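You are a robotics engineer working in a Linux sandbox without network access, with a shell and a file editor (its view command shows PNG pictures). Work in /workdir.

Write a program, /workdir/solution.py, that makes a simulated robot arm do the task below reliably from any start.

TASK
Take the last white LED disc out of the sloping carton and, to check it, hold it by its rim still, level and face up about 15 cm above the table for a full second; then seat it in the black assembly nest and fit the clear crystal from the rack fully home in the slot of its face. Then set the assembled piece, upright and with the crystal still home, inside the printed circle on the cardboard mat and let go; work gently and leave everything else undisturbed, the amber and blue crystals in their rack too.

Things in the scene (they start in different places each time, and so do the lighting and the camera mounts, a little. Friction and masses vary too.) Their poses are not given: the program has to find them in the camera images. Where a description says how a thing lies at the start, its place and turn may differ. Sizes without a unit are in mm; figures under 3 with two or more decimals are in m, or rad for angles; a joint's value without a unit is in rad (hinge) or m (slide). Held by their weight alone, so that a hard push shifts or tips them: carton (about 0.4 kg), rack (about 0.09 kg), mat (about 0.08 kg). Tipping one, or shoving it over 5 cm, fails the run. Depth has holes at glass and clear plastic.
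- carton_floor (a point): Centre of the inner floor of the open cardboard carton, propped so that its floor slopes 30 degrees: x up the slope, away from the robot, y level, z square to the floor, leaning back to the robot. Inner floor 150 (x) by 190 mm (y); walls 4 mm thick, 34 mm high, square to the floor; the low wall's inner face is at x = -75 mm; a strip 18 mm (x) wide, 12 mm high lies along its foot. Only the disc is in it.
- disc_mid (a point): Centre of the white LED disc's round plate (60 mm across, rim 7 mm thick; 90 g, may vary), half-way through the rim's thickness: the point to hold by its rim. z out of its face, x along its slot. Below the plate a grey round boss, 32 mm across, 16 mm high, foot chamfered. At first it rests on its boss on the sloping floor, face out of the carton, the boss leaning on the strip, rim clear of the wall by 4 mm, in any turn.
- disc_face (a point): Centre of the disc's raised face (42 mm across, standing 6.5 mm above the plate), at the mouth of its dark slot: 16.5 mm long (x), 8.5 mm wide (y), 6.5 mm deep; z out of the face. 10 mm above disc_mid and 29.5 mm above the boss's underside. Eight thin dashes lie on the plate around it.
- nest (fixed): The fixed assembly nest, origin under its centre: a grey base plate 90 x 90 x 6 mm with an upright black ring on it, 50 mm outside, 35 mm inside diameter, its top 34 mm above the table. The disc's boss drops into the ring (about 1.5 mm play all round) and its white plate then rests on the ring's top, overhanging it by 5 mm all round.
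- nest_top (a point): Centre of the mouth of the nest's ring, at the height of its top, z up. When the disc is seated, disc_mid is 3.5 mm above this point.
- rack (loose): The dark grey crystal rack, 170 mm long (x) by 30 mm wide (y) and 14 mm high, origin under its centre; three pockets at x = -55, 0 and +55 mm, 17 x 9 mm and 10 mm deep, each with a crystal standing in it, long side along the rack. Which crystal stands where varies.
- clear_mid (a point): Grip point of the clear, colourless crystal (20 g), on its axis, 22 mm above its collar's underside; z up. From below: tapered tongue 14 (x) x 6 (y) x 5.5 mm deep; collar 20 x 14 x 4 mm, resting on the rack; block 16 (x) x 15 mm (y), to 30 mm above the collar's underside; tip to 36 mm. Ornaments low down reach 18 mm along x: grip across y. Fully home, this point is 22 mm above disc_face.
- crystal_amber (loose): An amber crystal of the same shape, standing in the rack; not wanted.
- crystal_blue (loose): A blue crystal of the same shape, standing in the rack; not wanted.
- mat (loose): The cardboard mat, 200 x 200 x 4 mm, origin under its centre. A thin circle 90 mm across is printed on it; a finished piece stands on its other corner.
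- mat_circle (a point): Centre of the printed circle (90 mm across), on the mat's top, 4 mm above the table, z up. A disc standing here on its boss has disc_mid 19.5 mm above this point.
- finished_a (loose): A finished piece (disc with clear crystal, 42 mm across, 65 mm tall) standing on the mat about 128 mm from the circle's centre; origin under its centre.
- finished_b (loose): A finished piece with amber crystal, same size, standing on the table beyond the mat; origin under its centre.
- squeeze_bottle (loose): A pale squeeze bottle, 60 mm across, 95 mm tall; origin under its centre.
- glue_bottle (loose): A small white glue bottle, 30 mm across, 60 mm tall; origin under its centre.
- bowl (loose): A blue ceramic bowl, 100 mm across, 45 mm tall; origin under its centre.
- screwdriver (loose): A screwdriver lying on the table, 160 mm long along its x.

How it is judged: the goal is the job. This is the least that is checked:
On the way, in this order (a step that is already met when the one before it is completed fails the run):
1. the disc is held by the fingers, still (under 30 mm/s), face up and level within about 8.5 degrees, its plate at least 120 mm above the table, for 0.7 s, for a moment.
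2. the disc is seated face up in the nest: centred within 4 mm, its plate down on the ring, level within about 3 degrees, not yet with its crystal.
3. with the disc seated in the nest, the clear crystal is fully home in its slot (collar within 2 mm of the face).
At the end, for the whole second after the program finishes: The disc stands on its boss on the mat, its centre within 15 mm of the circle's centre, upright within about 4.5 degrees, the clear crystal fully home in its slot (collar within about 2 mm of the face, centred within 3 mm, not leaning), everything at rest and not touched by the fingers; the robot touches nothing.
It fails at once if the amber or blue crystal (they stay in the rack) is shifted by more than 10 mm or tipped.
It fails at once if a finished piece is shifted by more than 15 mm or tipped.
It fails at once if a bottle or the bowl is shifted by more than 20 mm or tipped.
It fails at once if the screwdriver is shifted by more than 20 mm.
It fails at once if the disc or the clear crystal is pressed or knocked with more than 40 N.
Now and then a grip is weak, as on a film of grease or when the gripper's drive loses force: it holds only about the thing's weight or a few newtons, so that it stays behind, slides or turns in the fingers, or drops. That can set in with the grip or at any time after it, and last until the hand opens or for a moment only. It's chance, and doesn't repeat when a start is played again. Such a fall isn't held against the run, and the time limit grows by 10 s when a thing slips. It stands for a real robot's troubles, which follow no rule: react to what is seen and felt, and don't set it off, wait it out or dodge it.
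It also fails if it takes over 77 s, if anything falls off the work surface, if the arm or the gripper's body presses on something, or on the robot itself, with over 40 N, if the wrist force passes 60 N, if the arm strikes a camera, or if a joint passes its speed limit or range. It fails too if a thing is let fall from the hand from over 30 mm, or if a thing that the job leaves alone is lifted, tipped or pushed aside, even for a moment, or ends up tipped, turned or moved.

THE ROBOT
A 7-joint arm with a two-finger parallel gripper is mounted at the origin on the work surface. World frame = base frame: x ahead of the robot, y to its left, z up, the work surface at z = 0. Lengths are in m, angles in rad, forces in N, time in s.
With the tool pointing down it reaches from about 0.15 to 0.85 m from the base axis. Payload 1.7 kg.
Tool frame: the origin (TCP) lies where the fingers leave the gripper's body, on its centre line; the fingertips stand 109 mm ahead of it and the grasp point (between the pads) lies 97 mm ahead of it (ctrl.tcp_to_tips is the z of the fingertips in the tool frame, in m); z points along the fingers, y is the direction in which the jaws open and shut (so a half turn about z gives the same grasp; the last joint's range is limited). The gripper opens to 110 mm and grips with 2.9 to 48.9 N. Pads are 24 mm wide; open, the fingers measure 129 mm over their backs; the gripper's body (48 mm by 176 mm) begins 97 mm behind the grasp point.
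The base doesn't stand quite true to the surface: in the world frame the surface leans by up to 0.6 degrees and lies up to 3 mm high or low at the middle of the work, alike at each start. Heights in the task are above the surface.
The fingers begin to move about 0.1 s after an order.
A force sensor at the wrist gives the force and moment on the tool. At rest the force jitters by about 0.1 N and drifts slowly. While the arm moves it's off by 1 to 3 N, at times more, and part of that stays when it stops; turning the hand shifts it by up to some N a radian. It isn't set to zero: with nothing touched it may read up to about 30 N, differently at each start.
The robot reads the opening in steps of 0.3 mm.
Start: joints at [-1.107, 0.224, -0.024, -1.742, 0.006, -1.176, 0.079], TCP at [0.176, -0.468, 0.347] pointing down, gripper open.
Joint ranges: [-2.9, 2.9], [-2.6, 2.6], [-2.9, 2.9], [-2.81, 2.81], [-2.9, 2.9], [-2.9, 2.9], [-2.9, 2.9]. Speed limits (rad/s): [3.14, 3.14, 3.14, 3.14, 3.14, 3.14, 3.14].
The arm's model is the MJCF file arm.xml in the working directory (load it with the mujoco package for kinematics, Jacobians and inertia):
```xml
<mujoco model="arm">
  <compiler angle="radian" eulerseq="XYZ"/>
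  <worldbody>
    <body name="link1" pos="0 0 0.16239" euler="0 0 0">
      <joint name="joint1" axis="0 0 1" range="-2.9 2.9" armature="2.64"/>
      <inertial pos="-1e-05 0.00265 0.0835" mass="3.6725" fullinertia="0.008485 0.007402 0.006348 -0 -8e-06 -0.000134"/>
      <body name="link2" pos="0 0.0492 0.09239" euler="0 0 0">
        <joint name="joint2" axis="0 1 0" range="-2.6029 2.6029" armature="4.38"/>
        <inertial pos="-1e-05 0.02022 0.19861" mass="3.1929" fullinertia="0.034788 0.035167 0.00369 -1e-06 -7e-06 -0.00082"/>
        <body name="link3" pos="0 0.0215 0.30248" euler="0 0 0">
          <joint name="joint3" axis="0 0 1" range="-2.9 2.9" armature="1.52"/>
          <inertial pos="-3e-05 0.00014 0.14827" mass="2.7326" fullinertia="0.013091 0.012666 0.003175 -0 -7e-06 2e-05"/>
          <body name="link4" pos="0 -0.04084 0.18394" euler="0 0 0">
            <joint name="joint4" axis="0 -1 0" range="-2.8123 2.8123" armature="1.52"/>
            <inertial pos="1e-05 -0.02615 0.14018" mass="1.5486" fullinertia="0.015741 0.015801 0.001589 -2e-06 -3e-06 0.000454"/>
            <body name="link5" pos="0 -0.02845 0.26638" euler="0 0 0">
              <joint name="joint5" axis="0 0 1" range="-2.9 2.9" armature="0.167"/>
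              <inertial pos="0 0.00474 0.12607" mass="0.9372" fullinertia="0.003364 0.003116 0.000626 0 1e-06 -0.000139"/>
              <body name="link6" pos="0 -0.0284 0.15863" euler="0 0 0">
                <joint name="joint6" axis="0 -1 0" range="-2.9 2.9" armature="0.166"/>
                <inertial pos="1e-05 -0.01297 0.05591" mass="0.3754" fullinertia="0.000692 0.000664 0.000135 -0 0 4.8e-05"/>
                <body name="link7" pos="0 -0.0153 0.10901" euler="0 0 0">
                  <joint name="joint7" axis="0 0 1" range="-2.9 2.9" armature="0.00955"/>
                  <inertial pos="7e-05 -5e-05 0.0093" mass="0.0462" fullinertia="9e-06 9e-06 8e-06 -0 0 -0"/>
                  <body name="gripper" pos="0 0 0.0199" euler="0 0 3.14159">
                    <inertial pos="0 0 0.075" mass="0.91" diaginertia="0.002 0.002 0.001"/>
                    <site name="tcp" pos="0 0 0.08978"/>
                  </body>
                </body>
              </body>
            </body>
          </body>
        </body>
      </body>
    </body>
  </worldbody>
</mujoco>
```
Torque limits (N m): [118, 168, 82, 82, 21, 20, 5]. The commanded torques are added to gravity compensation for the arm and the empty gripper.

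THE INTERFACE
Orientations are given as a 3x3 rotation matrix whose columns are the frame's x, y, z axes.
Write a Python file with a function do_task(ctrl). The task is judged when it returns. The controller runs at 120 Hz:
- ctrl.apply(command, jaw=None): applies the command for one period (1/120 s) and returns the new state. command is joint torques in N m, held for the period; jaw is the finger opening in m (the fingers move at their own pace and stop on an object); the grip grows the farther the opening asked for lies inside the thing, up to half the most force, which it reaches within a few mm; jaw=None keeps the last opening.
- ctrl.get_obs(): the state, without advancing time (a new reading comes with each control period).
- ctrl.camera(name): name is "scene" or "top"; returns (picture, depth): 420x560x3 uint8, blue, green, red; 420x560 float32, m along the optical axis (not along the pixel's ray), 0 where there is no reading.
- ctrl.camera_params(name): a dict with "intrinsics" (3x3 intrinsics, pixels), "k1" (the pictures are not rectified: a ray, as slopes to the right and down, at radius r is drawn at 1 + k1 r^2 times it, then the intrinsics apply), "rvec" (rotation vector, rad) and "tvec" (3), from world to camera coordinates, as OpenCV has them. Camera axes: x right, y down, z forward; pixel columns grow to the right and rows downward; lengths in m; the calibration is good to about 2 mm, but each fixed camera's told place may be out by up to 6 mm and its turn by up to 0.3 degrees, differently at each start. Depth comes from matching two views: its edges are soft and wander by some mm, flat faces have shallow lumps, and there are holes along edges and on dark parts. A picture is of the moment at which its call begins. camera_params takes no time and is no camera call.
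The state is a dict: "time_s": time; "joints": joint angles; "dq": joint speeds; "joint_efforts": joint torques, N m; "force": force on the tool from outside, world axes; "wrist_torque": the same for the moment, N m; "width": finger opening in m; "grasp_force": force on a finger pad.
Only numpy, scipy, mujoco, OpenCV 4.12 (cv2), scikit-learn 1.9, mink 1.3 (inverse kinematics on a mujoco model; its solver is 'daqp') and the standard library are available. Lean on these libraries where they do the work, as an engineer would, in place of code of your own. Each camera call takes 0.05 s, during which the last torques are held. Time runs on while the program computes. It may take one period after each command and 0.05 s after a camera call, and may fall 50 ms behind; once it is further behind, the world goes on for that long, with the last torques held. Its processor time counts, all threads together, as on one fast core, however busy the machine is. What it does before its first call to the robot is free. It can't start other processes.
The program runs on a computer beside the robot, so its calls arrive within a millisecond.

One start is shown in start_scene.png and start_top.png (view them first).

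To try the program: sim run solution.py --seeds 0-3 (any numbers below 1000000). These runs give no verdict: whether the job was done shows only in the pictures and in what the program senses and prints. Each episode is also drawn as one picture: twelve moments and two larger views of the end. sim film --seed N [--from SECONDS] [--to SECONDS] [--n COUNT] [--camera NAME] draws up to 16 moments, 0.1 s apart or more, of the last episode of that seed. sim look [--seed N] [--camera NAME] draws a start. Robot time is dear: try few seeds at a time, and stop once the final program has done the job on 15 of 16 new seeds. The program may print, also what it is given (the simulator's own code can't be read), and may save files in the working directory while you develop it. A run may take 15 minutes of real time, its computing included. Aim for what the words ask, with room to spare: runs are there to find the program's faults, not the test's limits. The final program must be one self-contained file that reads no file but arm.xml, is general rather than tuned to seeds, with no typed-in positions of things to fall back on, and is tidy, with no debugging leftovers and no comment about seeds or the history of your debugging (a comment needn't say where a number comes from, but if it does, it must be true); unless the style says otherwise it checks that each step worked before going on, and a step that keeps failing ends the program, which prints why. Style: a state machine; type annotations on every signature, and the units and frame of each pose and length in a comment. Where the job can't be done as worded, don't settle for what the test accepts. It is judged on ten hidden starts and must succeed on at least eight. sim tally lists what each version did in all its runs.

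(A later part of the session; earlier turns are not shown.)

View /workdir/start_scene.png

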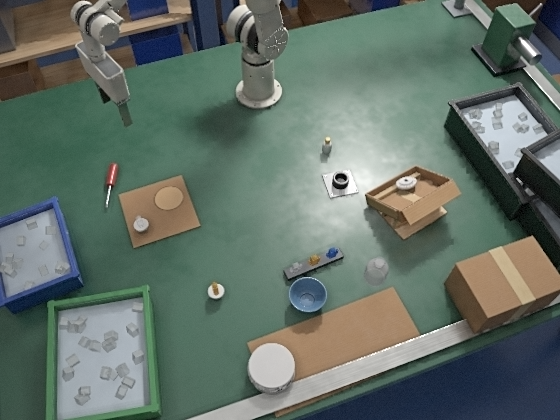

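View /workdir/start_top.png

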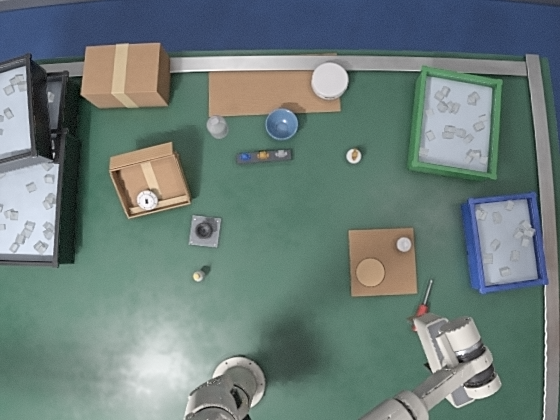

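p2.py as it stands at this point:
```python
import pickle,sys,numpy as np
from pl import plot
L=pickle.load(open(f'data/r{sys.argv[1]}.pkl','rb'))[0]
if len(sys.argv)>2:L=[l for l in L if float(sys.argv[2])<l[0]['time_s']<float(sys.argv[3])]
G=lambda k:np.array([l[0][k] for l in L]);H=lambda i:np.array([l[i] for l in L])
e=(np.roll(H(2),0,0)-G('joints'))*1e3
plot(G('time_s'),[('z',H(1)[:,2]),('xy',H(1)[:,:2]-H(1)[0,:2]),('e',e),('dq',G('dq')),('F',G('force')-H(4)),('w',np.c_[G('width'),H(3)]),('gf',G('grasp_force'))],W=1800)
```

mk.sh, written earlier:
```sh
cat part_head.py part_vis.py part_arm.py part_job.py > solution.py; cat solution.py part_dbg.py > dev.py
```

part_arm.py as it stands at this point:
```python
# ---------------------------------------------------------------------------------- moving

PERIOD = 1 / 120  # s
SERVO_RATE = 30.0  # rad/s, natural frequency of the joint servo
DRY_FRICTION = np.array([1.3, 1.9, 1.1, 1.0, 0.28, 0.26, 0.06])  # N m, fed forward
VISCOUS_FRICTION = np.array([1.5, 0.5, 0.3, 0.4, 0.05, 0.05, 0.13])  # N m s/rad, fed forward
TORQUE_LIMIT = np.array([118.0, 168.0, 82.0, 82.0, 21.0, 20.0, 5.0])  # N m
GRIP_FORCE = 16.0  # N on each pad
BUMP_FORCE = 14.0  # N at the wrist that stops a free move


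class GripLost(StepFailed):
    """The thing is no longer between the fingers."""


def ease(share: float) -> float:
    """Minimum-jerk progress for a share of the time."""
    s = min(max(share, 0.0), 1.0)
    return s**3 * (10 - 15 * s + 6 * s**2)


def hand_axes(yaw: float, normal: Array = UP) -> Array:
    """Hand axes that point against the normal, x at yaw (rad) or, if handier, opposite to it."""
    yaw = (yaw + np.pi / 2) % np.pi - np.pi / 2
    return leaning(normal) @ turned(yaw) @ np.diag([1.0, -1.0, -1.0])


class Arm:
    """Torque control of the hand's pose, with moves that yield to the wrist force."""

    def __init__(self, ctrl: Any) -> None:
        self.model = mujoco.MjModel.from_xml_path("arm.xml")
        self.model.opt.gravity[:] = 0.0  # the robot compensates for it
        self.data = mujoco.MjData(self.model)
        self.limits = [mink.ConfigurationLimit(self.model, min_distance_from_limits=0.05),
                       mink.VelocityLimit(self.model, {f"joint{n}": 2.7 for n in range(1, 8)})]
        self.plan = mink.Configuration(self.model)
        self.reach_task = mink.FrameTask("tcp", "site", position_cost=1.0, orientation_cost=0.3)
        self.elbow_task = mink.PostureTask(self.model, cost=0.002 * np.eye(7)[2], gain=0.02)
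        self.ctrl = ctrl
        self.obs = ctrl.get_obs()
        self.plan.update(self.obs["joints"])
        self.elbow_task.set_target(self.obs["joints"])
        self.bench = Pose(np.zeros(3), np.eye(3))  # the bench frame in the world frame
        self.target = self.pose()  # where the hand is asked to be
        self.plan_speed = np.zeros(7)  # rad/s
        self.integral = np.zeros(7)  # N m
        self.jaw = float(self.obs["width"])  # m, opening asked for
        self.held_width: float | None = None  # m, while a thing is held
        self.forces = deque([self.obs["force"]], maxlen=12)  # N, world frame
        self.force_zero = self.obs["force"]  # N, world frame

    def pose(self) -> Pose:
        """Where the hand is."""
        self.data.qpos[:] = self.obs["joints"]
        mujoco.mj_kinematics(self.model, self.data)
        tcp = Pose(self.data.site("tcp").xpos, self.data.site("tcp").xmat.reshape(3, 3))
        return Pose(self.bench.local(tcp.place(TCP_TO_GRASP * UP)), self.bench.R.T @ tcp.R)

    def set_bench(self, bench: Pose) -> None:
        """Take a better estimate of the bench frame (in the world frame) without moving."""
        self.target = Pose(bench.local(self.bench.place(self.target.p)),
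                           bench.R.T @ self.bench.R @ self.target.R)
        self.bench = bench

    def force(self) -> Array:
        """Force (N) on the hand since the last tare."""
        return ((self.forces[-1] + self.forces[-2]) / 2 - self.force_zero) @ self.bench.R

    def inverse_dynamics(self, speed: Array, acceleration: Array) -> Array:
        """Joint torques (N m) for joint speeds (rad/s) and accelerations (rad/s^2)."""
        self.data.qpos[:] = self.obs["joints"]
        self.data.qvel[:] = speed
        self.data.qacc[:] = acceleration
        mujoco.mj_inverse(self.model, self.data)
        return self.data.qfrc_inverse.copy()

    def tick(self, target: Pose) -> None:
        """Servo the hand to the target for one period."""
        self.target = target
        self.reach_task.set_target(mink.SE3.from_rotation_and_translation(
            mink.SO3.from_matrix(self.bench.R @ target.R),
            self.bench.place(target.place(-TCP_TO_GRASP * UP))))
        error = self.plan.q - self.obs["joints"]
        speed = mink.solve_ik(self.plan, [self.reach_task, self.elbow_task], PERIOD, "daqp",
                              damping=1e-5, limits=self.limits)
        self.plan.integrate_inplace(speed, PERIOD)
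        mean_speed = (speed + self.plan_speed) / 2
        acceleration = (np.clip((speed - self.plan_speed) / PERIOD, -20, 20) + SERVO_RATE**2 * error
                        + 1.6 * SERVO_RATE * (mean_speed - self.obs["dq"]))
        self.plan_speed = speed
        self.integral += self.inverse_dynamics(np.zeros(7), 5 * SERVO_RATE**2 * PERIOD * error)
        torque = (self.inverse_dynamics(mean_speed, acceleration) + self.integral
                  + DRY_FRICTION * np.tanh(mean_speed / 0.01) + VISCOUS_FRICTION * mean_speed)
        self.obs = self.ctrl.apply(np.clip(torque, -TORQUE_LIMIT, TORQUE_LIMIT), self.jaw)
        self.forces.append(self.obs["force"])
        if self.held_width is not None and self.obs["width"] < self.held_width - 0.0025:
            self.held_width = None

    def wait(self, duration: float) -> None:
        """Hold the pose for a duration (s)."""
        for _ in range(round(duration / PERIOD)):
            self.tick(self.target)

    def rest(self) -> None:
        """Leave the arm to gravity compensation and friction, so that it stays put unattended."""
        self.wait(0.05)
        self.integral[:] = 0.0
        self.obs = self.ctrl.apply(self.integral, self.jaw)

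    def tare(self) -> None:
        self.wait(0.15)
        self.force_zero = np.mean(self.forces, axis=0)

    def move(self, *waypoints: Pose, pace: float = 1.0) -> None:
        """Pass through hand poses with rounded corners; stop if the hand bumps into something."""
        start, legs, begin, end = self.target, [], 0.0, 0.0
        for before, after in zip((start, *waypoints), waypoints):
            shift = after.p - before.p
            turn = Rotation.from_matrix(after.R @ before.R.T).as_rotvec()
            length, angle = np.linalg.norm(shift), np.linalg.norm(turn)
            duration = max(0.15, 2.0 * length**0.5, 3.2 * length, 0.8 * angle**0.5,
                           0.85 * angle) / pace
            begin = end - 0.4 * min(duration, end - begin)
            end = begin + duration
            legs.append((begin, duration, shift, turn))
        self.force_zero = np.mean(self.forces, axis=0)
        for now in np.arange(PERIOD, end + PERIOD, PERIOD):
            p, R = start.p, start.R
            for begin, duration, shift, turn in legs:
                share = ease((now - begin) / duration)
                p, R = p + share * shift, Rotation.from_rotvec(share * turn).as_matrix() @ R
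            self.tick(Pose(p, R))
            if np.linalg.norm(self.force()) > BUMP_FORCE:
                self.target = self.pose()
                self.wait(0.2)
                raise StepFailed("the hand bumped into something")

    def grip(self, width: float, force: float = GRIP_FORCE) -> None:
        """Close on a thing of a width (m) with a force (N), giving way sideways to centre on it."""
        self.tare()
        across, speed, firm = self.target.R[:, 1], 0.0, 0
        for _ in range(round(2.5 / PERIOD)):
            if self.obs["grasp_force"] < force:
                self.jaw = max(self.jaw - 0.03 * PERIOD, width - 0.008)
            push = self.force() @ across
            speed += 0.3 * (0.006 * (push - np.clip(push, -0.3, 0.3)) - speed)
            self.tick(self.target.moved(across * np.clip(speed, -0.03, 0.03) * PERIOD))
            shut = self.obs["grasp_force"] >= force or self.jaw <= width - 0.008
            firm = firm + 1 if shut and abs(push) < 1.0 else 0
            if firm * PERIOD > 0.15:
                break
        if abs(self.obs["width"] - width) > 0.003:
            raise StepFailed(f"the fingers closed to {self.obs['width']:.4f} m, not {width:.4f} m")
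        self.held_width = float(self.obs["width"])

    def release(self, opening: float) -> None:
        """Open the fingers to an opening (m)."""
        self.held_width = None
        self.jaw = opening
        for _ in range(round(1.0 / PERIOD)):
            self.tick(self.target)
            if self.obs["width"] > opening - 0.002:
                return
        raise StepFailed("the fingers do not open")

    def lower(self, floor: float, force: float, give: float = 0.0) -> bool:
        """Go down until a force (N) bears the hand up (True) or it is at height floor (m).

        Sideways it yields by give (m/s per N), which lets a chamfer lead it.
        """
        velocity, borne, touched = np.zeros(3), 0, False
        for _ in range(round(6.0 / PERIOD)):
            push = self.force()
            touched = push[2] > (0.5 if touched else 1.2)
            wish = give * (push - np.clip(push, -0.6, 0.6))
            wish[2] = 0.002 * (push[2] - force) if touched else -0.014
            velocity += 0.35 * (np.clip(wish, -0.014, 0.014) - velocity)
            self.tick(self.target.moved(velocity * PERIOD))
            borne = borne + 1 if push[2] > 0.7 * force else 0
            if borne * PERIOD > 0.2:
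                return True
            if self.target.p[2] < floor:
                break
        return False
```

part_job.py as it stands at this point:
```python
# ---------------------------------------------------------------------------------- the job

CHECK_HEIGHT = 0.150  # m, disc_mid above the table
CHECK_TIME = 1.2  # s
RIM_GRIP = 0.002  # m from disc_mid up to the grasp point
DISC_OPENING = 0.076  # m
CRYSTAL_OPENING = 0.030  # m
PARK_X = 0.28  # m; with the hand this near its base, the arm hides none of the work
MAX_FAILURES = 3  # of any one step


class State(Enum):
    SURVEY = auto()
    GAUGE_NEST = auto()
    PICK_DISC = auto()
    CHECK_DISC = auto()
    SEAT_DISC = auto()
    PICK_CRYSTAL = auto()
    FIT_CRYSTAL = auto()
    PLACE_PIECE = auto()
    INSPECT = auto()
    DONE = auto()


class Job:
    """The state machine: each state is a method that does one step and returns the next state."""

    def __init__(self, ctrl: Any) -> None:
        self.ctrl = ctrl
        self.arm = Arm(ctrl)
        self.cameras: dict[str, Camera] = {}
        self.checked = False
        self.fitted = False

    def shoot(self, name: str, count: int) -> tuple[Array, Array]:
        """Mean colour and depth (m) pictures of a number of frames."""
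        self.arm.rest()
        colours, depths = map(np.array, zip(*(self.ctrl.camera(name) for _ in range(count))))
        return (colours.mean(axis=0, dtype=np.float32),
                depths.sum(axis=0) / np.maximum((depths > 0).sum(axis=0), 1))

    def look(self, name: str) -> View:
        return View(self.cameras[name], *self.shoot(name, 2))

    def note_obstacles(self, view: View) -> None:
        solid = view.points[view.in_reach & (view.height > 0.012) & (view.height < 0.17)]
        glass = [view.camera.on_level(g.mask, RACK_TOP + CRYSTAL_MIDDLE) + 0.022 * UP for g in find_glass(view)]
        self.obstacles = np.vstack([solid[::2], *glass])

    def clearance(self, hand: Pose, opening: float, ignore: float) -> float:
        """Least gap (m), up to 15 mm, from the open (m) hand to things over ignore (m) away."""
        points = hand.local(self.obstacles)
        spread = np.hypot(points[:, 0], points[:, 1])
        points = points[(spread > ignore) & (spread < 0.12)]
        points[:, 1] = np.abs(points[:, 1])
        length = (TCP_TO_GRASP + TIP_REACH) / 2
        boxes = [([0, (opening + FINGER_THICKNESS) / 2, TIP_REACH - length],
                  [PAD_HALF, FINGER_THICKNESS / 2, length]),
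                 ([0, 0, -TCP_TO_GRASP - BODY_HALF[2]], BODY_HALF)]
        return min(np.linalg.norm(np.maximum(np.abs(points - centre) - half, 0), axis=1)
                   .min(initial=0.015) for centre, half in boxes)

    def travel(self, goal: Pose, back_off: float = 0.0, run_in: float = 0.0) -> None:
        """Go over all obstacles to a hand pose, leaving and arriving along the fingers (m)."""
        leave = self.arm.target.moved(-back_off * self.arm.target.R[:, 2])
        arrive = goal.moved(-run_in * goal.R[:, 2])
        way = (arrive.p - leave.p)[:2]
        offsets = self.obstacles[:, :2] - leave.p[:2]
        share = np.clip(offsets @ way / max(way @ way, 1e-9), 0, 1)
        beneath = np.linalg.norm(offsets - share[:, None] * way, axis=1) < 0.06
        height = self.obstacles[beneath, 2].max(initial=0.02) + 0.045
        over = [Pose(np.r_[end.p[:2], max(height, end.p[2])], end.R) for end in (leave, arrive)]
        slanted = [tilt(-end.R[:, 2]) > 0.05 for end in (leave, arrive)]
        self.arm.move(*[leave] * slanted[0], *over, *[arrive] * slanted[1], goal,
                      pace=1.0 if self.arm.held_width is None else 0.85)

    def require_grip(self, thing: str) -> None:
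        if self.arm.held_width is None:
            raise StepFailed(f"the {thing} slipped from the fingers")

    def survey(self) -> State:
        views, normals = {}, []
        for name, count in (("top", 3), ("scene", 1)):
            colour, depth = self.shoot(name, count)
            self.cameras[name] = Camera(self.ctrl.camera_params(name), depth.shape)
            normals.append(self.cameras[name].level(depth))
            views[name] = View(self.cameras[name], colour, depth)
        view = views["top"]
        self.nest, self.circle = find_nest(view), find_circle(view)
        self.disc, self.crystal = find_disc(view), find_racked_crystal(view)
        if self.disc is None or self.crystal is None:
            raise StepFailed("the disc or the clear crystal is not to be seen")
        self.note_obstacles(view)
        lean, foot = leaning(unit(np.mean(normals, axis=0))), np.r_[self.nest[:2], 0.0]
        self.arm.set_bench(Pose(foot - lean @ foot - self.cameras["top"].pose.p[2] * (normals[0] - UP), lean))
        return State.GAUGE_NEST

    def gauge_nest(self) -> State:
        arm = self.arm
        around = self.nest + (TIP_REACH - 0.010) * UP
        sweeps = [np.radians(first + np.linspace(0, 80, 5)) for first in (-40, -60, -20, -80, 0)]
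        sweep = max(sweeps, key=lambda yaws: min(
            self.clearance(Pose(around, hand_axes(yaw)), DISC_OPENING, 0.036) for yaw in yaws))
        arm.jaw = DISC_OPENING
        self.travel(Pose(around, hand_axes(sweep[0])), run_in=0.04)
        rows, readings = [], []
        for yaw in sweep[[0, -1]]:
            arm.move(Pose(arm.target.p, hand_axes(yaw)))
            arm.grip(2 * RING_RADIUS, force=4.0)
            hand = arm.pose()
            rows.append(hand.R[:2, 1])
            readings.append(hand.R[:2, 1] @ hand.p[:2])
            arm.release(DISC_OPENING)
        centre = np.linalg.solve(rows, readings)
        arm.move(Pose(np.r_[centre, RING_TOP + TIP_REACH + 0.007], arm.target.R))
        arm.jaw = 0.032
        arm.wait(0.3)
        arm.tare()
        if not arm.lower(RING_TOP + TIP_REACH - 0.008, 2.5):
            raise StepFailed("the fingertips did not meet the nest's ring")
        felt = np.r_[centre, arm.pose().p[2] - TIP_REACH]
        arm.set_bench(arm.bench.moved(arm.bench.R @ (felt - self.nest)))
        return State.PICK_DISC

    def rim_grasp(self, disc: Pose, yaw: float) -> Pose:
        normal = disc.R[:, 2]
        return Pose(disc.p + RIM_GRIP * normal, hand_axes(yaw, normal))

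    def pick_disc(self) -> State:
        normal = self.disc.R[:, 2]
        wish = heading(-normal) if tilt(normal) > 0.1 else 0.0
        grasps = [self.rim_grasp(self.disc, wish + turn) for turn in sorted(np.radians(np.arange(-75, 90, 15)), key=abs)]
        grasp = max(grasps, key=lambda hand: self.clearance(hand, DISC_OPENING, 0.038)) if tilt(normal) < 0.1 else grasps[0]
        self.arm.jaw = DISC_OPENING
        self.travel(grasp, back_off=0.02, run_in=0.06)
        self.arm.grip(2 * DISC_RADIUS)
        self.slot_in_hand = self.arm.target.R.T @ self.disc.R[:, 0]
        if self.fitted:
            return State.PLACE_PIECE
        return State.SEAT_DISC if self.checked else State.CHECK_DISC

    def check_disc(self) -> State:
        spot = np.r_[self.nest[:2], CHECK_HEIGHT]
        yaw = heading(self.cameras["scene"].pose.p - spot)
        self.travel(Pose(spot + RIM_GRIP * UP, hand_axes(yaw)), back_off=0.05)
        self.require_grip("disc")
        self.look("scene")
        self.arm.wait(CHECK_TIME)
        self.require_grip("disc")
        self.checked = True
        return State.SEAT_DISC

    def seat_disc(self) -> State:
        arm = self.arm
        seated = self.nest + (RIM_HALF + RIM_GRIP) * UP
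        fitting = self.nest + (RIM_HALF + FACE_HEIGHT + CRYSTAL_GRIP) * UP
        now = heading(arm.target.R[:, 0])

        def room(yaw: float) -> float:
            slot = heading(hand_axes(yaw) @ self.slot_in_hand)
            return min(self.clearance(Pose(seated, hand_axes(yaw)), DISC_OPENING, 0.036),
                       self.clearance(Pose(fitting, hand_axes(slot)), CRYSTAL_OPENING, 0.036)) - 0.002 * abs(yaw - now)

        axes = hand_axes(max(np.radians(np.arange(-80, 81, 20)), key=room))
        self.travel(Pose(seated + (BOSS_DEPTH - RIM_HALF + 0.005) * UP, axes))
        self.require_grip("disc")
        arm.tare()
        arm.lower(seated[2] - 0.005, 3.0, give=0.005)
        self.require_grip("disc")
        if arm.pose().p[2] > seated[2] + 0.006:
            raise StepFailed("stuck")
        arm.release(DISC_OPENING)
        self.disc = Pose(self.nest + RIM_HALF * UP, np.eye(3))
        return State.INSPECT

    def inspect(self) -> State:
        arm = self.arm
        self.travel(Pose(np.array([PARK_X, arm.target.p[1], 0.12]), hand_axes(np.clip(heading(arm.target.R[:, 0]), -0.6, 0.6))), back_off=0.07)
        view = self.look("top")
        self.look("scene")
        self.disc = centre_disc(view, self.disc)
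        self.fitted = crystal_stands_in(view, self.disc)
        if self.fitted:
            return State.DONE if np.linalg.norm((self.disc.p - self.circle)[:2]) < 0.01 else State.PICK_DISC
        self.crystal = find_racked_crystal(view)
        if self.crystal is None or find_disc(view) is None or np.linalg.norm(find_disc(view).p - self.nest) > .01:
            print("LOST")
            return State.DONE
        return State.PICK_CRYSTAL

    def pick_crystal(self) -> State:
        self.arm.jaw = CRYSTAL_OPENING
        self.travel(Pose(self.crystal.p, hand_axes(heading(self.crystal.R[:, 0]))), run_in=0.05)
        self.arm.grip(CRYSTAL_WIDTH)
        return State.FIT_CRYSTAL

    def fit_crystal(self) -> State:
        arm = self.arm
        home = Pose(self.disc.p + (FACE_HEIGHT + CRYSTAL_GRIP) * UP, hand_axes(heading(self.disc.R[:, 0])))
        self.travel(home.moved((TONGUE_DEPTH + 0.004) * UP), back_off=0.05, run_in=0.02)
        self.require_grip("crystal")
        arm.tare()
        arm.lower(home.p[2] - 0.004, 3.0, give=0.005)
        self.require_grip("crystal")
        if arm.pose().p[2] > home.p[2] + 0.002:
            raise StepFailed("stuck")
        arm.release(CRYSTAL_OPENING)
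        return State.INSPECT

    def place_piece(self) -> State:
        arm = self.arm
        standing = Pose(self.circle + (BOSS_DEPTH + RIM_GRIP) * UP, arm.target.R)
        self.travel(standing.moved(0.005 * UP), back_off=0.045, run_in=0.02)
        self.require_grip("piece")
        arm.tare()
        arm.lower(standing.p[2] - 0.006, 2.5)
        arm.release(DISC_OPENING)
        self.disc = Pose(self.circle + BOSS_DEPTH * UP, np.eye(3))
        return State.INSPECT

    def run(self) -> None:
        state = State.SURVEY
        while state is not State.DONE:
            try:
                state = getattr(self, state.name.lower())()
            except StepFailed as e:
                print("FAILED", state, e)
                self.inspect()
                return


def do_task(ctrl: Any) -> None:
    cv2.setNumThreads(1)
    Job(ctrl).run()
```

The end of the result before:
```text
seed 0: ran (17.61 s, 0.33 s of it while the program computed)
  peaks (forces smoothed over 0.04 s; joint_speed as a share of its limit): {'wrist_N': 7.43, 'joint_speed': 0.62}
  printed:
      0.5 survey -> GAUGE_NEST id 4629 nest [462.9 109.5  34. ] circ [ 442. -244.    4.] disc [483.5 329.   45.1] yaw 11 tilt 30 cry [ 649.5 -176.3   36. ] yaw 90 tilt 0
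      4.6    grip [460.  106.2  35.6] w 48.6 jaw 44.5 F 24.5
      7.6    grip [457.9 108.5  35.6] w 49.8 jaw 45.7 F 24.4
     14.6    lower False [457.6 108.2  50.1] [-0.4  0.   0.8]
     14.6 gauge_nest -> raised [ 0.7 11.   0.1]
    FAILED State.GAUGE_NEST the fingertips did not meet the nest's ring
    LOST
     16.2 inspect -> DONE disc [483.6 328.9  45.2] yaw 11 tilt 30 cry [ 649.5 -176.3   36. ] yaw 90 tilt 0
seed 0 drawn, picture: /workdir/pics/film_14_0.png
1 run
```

```bash
cd /workdir; python p2.py 4629 2.5 10.5
```

View /workdir/pics/a.png

View /workdir/pics/film_14_0.png

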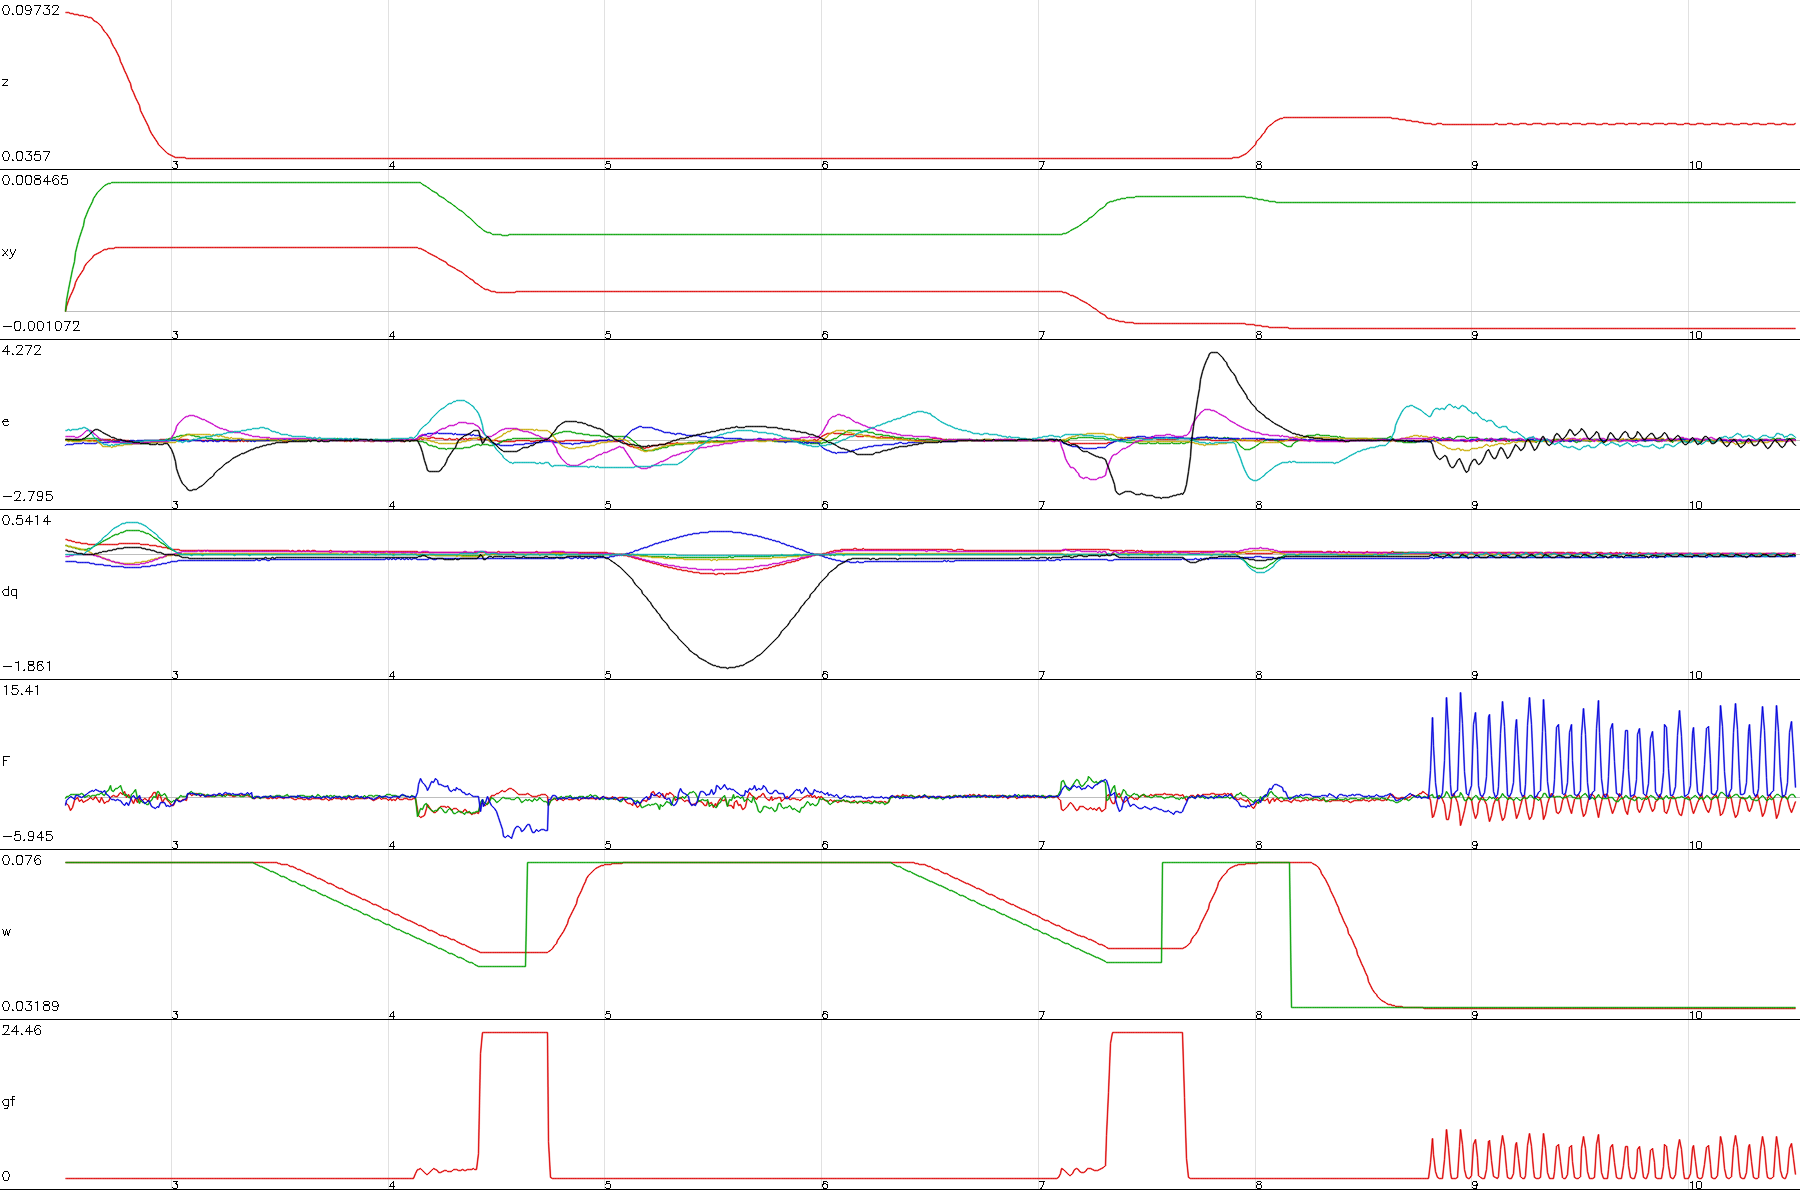

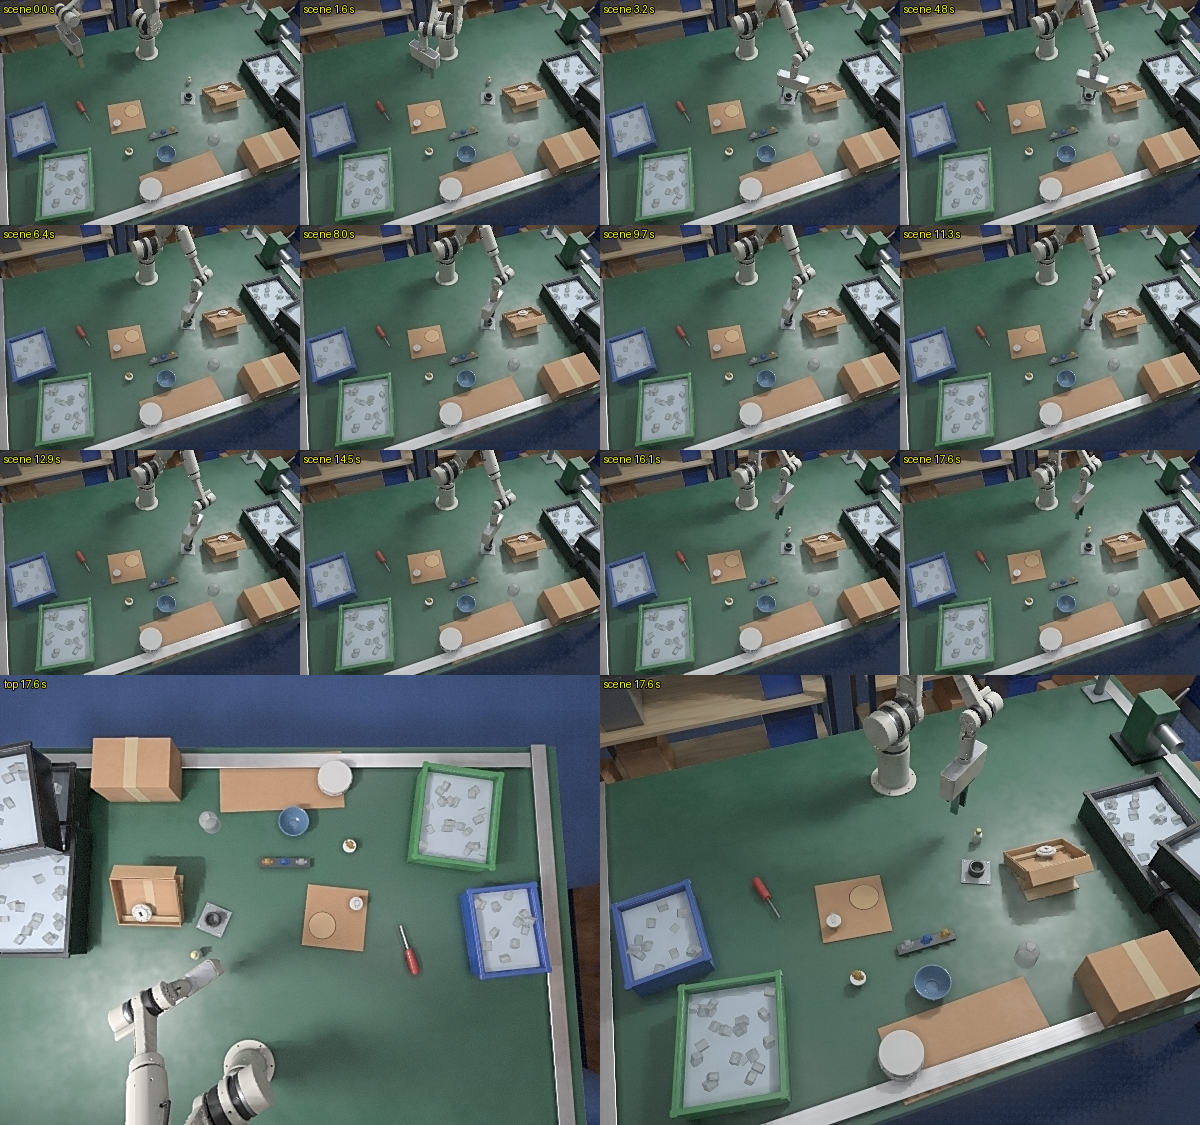

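```bash
cd /workdir; cat > ed.py <<'E'
def rep(f,*pairs):
    s=open(f).read()
    for a,b in zip(pairs[::2],pairs[1::2]):
        assert s.count(a)==1,(s.count(a),a)
        s=s.replace(a,b)
    open(f,'w').write(s)
def between(f,a,b,new):
    s=open(f).read();i=s.index(a);j=s.index(b,i+1) if b else len(s)
    open(f,'w').write(s[:i]+new+s[j:])
E
python - <<'E'
from ed import *
rep('part_arm.py','cost=0.002 * np.eye(7)[2], gain=0.02','cost=np.eye(7)[2]')
between('part_arm.py','        across, speed, firm','        if abs(self.obs["width"] - width)','''        across, speed, firm = self.target.R[:, 1], 0.0, 0
        for _ in range(round(2.5 / PERIOD)):
            lack = force - self.obs["grasp_force"]
            closing = 0.03 if self.jaw > width else np.clip(0.0004 * lack, -0.004, 0.004)  # m/s
            self.jaw = max(self.jaw - closing * PERIOD, width - 0.005)
            push = self.force() @ across
            speed += 0.3 * (0.006 * (push - np.clip(push, -0.3, 0.3)) - speed)
            self.tick(self.target.moved(across * np.clip(speed, -0.03, 0.03) * PERIOD))
            shut = abs(lack) < 2.5 or self.jaw <= width - 0.005
            firm = firm + 1 if shut and abs(push) < 1.0 else 0
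            if firm * PERIOD > 0.12:
                break
''')
between('part_arm.py','        velocity, borne, touched',None,'''        velocity, borne, touched = np.zeros(3), 0, False
        for _ in range(round(4.0 / PERIOD)):
            push = self.force()
            touched = push[2] > (0.6 if touched else 1.2)
            wish = give * (push - np.clip(push, -0.6, 0.6))
            wish[2] = 0.0003 * (push[2] - 1.5 * force) if touched else -0.012
            velocity += (0.4 if touched else 0.08) * (np.clip(wish, -0.012, 0.012) - velocity)
            self.tick(self.target.moved(velocity * PERIOD))
            borne = borne + 1 if push[2] > 0.7 * force else max(borne - 2, 0)
            if borne * PERIOD > 0.2:
                return True
            if self.target.p[2] < floor:
                break
        return False


''')
rep('part_job.py','force=4.0','force=8.0','''        lean, foot = leaning(unit(np.mean(normals, axis=0))), np.r_[self.nest[:2], 0.0]
        self.arm.set_bench(Pose(foot - lean @ foot - self.cameras["top"].pose.p[2] * (normals[0] - UP), lean))
''','''        lean, eye = leaning(unit(np.mean(normals, axis=0))), view.camera.pose.p
        origin = np.r_[(eye - lean @ eye)[:2], (self.nest - lean @ self.nest)[2]]
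        self.arm.set_bench(Pose(origin, lean))
''')
E
sh mk.sh; sim run dev.py --seeds 0; python p2.py 4629
```

View /workdir/pics/a.png

```text
seed 0: ran (15.33 s, 0.38 s of it while the program computed)
  peaks (forces smoothed over 0.04 s; joint_speed as a share of its limit): {'wrist_N': 8.66, 'joint_speed': 0.87}
  printed:
      0.6 survey -> GAUGE_NEST id 4629 nest [462.9 109.5  34. ] circ [ 442. -244.    4.] disc [483.5 329.   45.1] yaw 11 tilt 30 cry [ 649.5 -176.3   36. ] yaw 90 tilt 0
      5.9    grip [460.3 106.3  35.7] w 48.9 jaw 48.6 F 8.9
      9.1    grip [459.7 106.2  35.7] w 50.1 jaw 49.9 F 9.5
     10.6    lower True [460.3 106.6  50.1] [-1.   0.5  6.6]
     10.6 gauge_nest -> PICK_DISC [-4.5  9.7  4.4]
     12.2 pick_disc -> raised 
    FAILED State.PICK_DISC the hand bumped into something
    LOST
     14.0 inspect -> DONE disc [483.6 328.9  45.2] yaw 11 tilt 30 cry [ 649.5 -176.3   36. ] yaw 90 tilt 0
seed 0 drawn, picture: /workdir/pics/film_15_0.png
1 run
```

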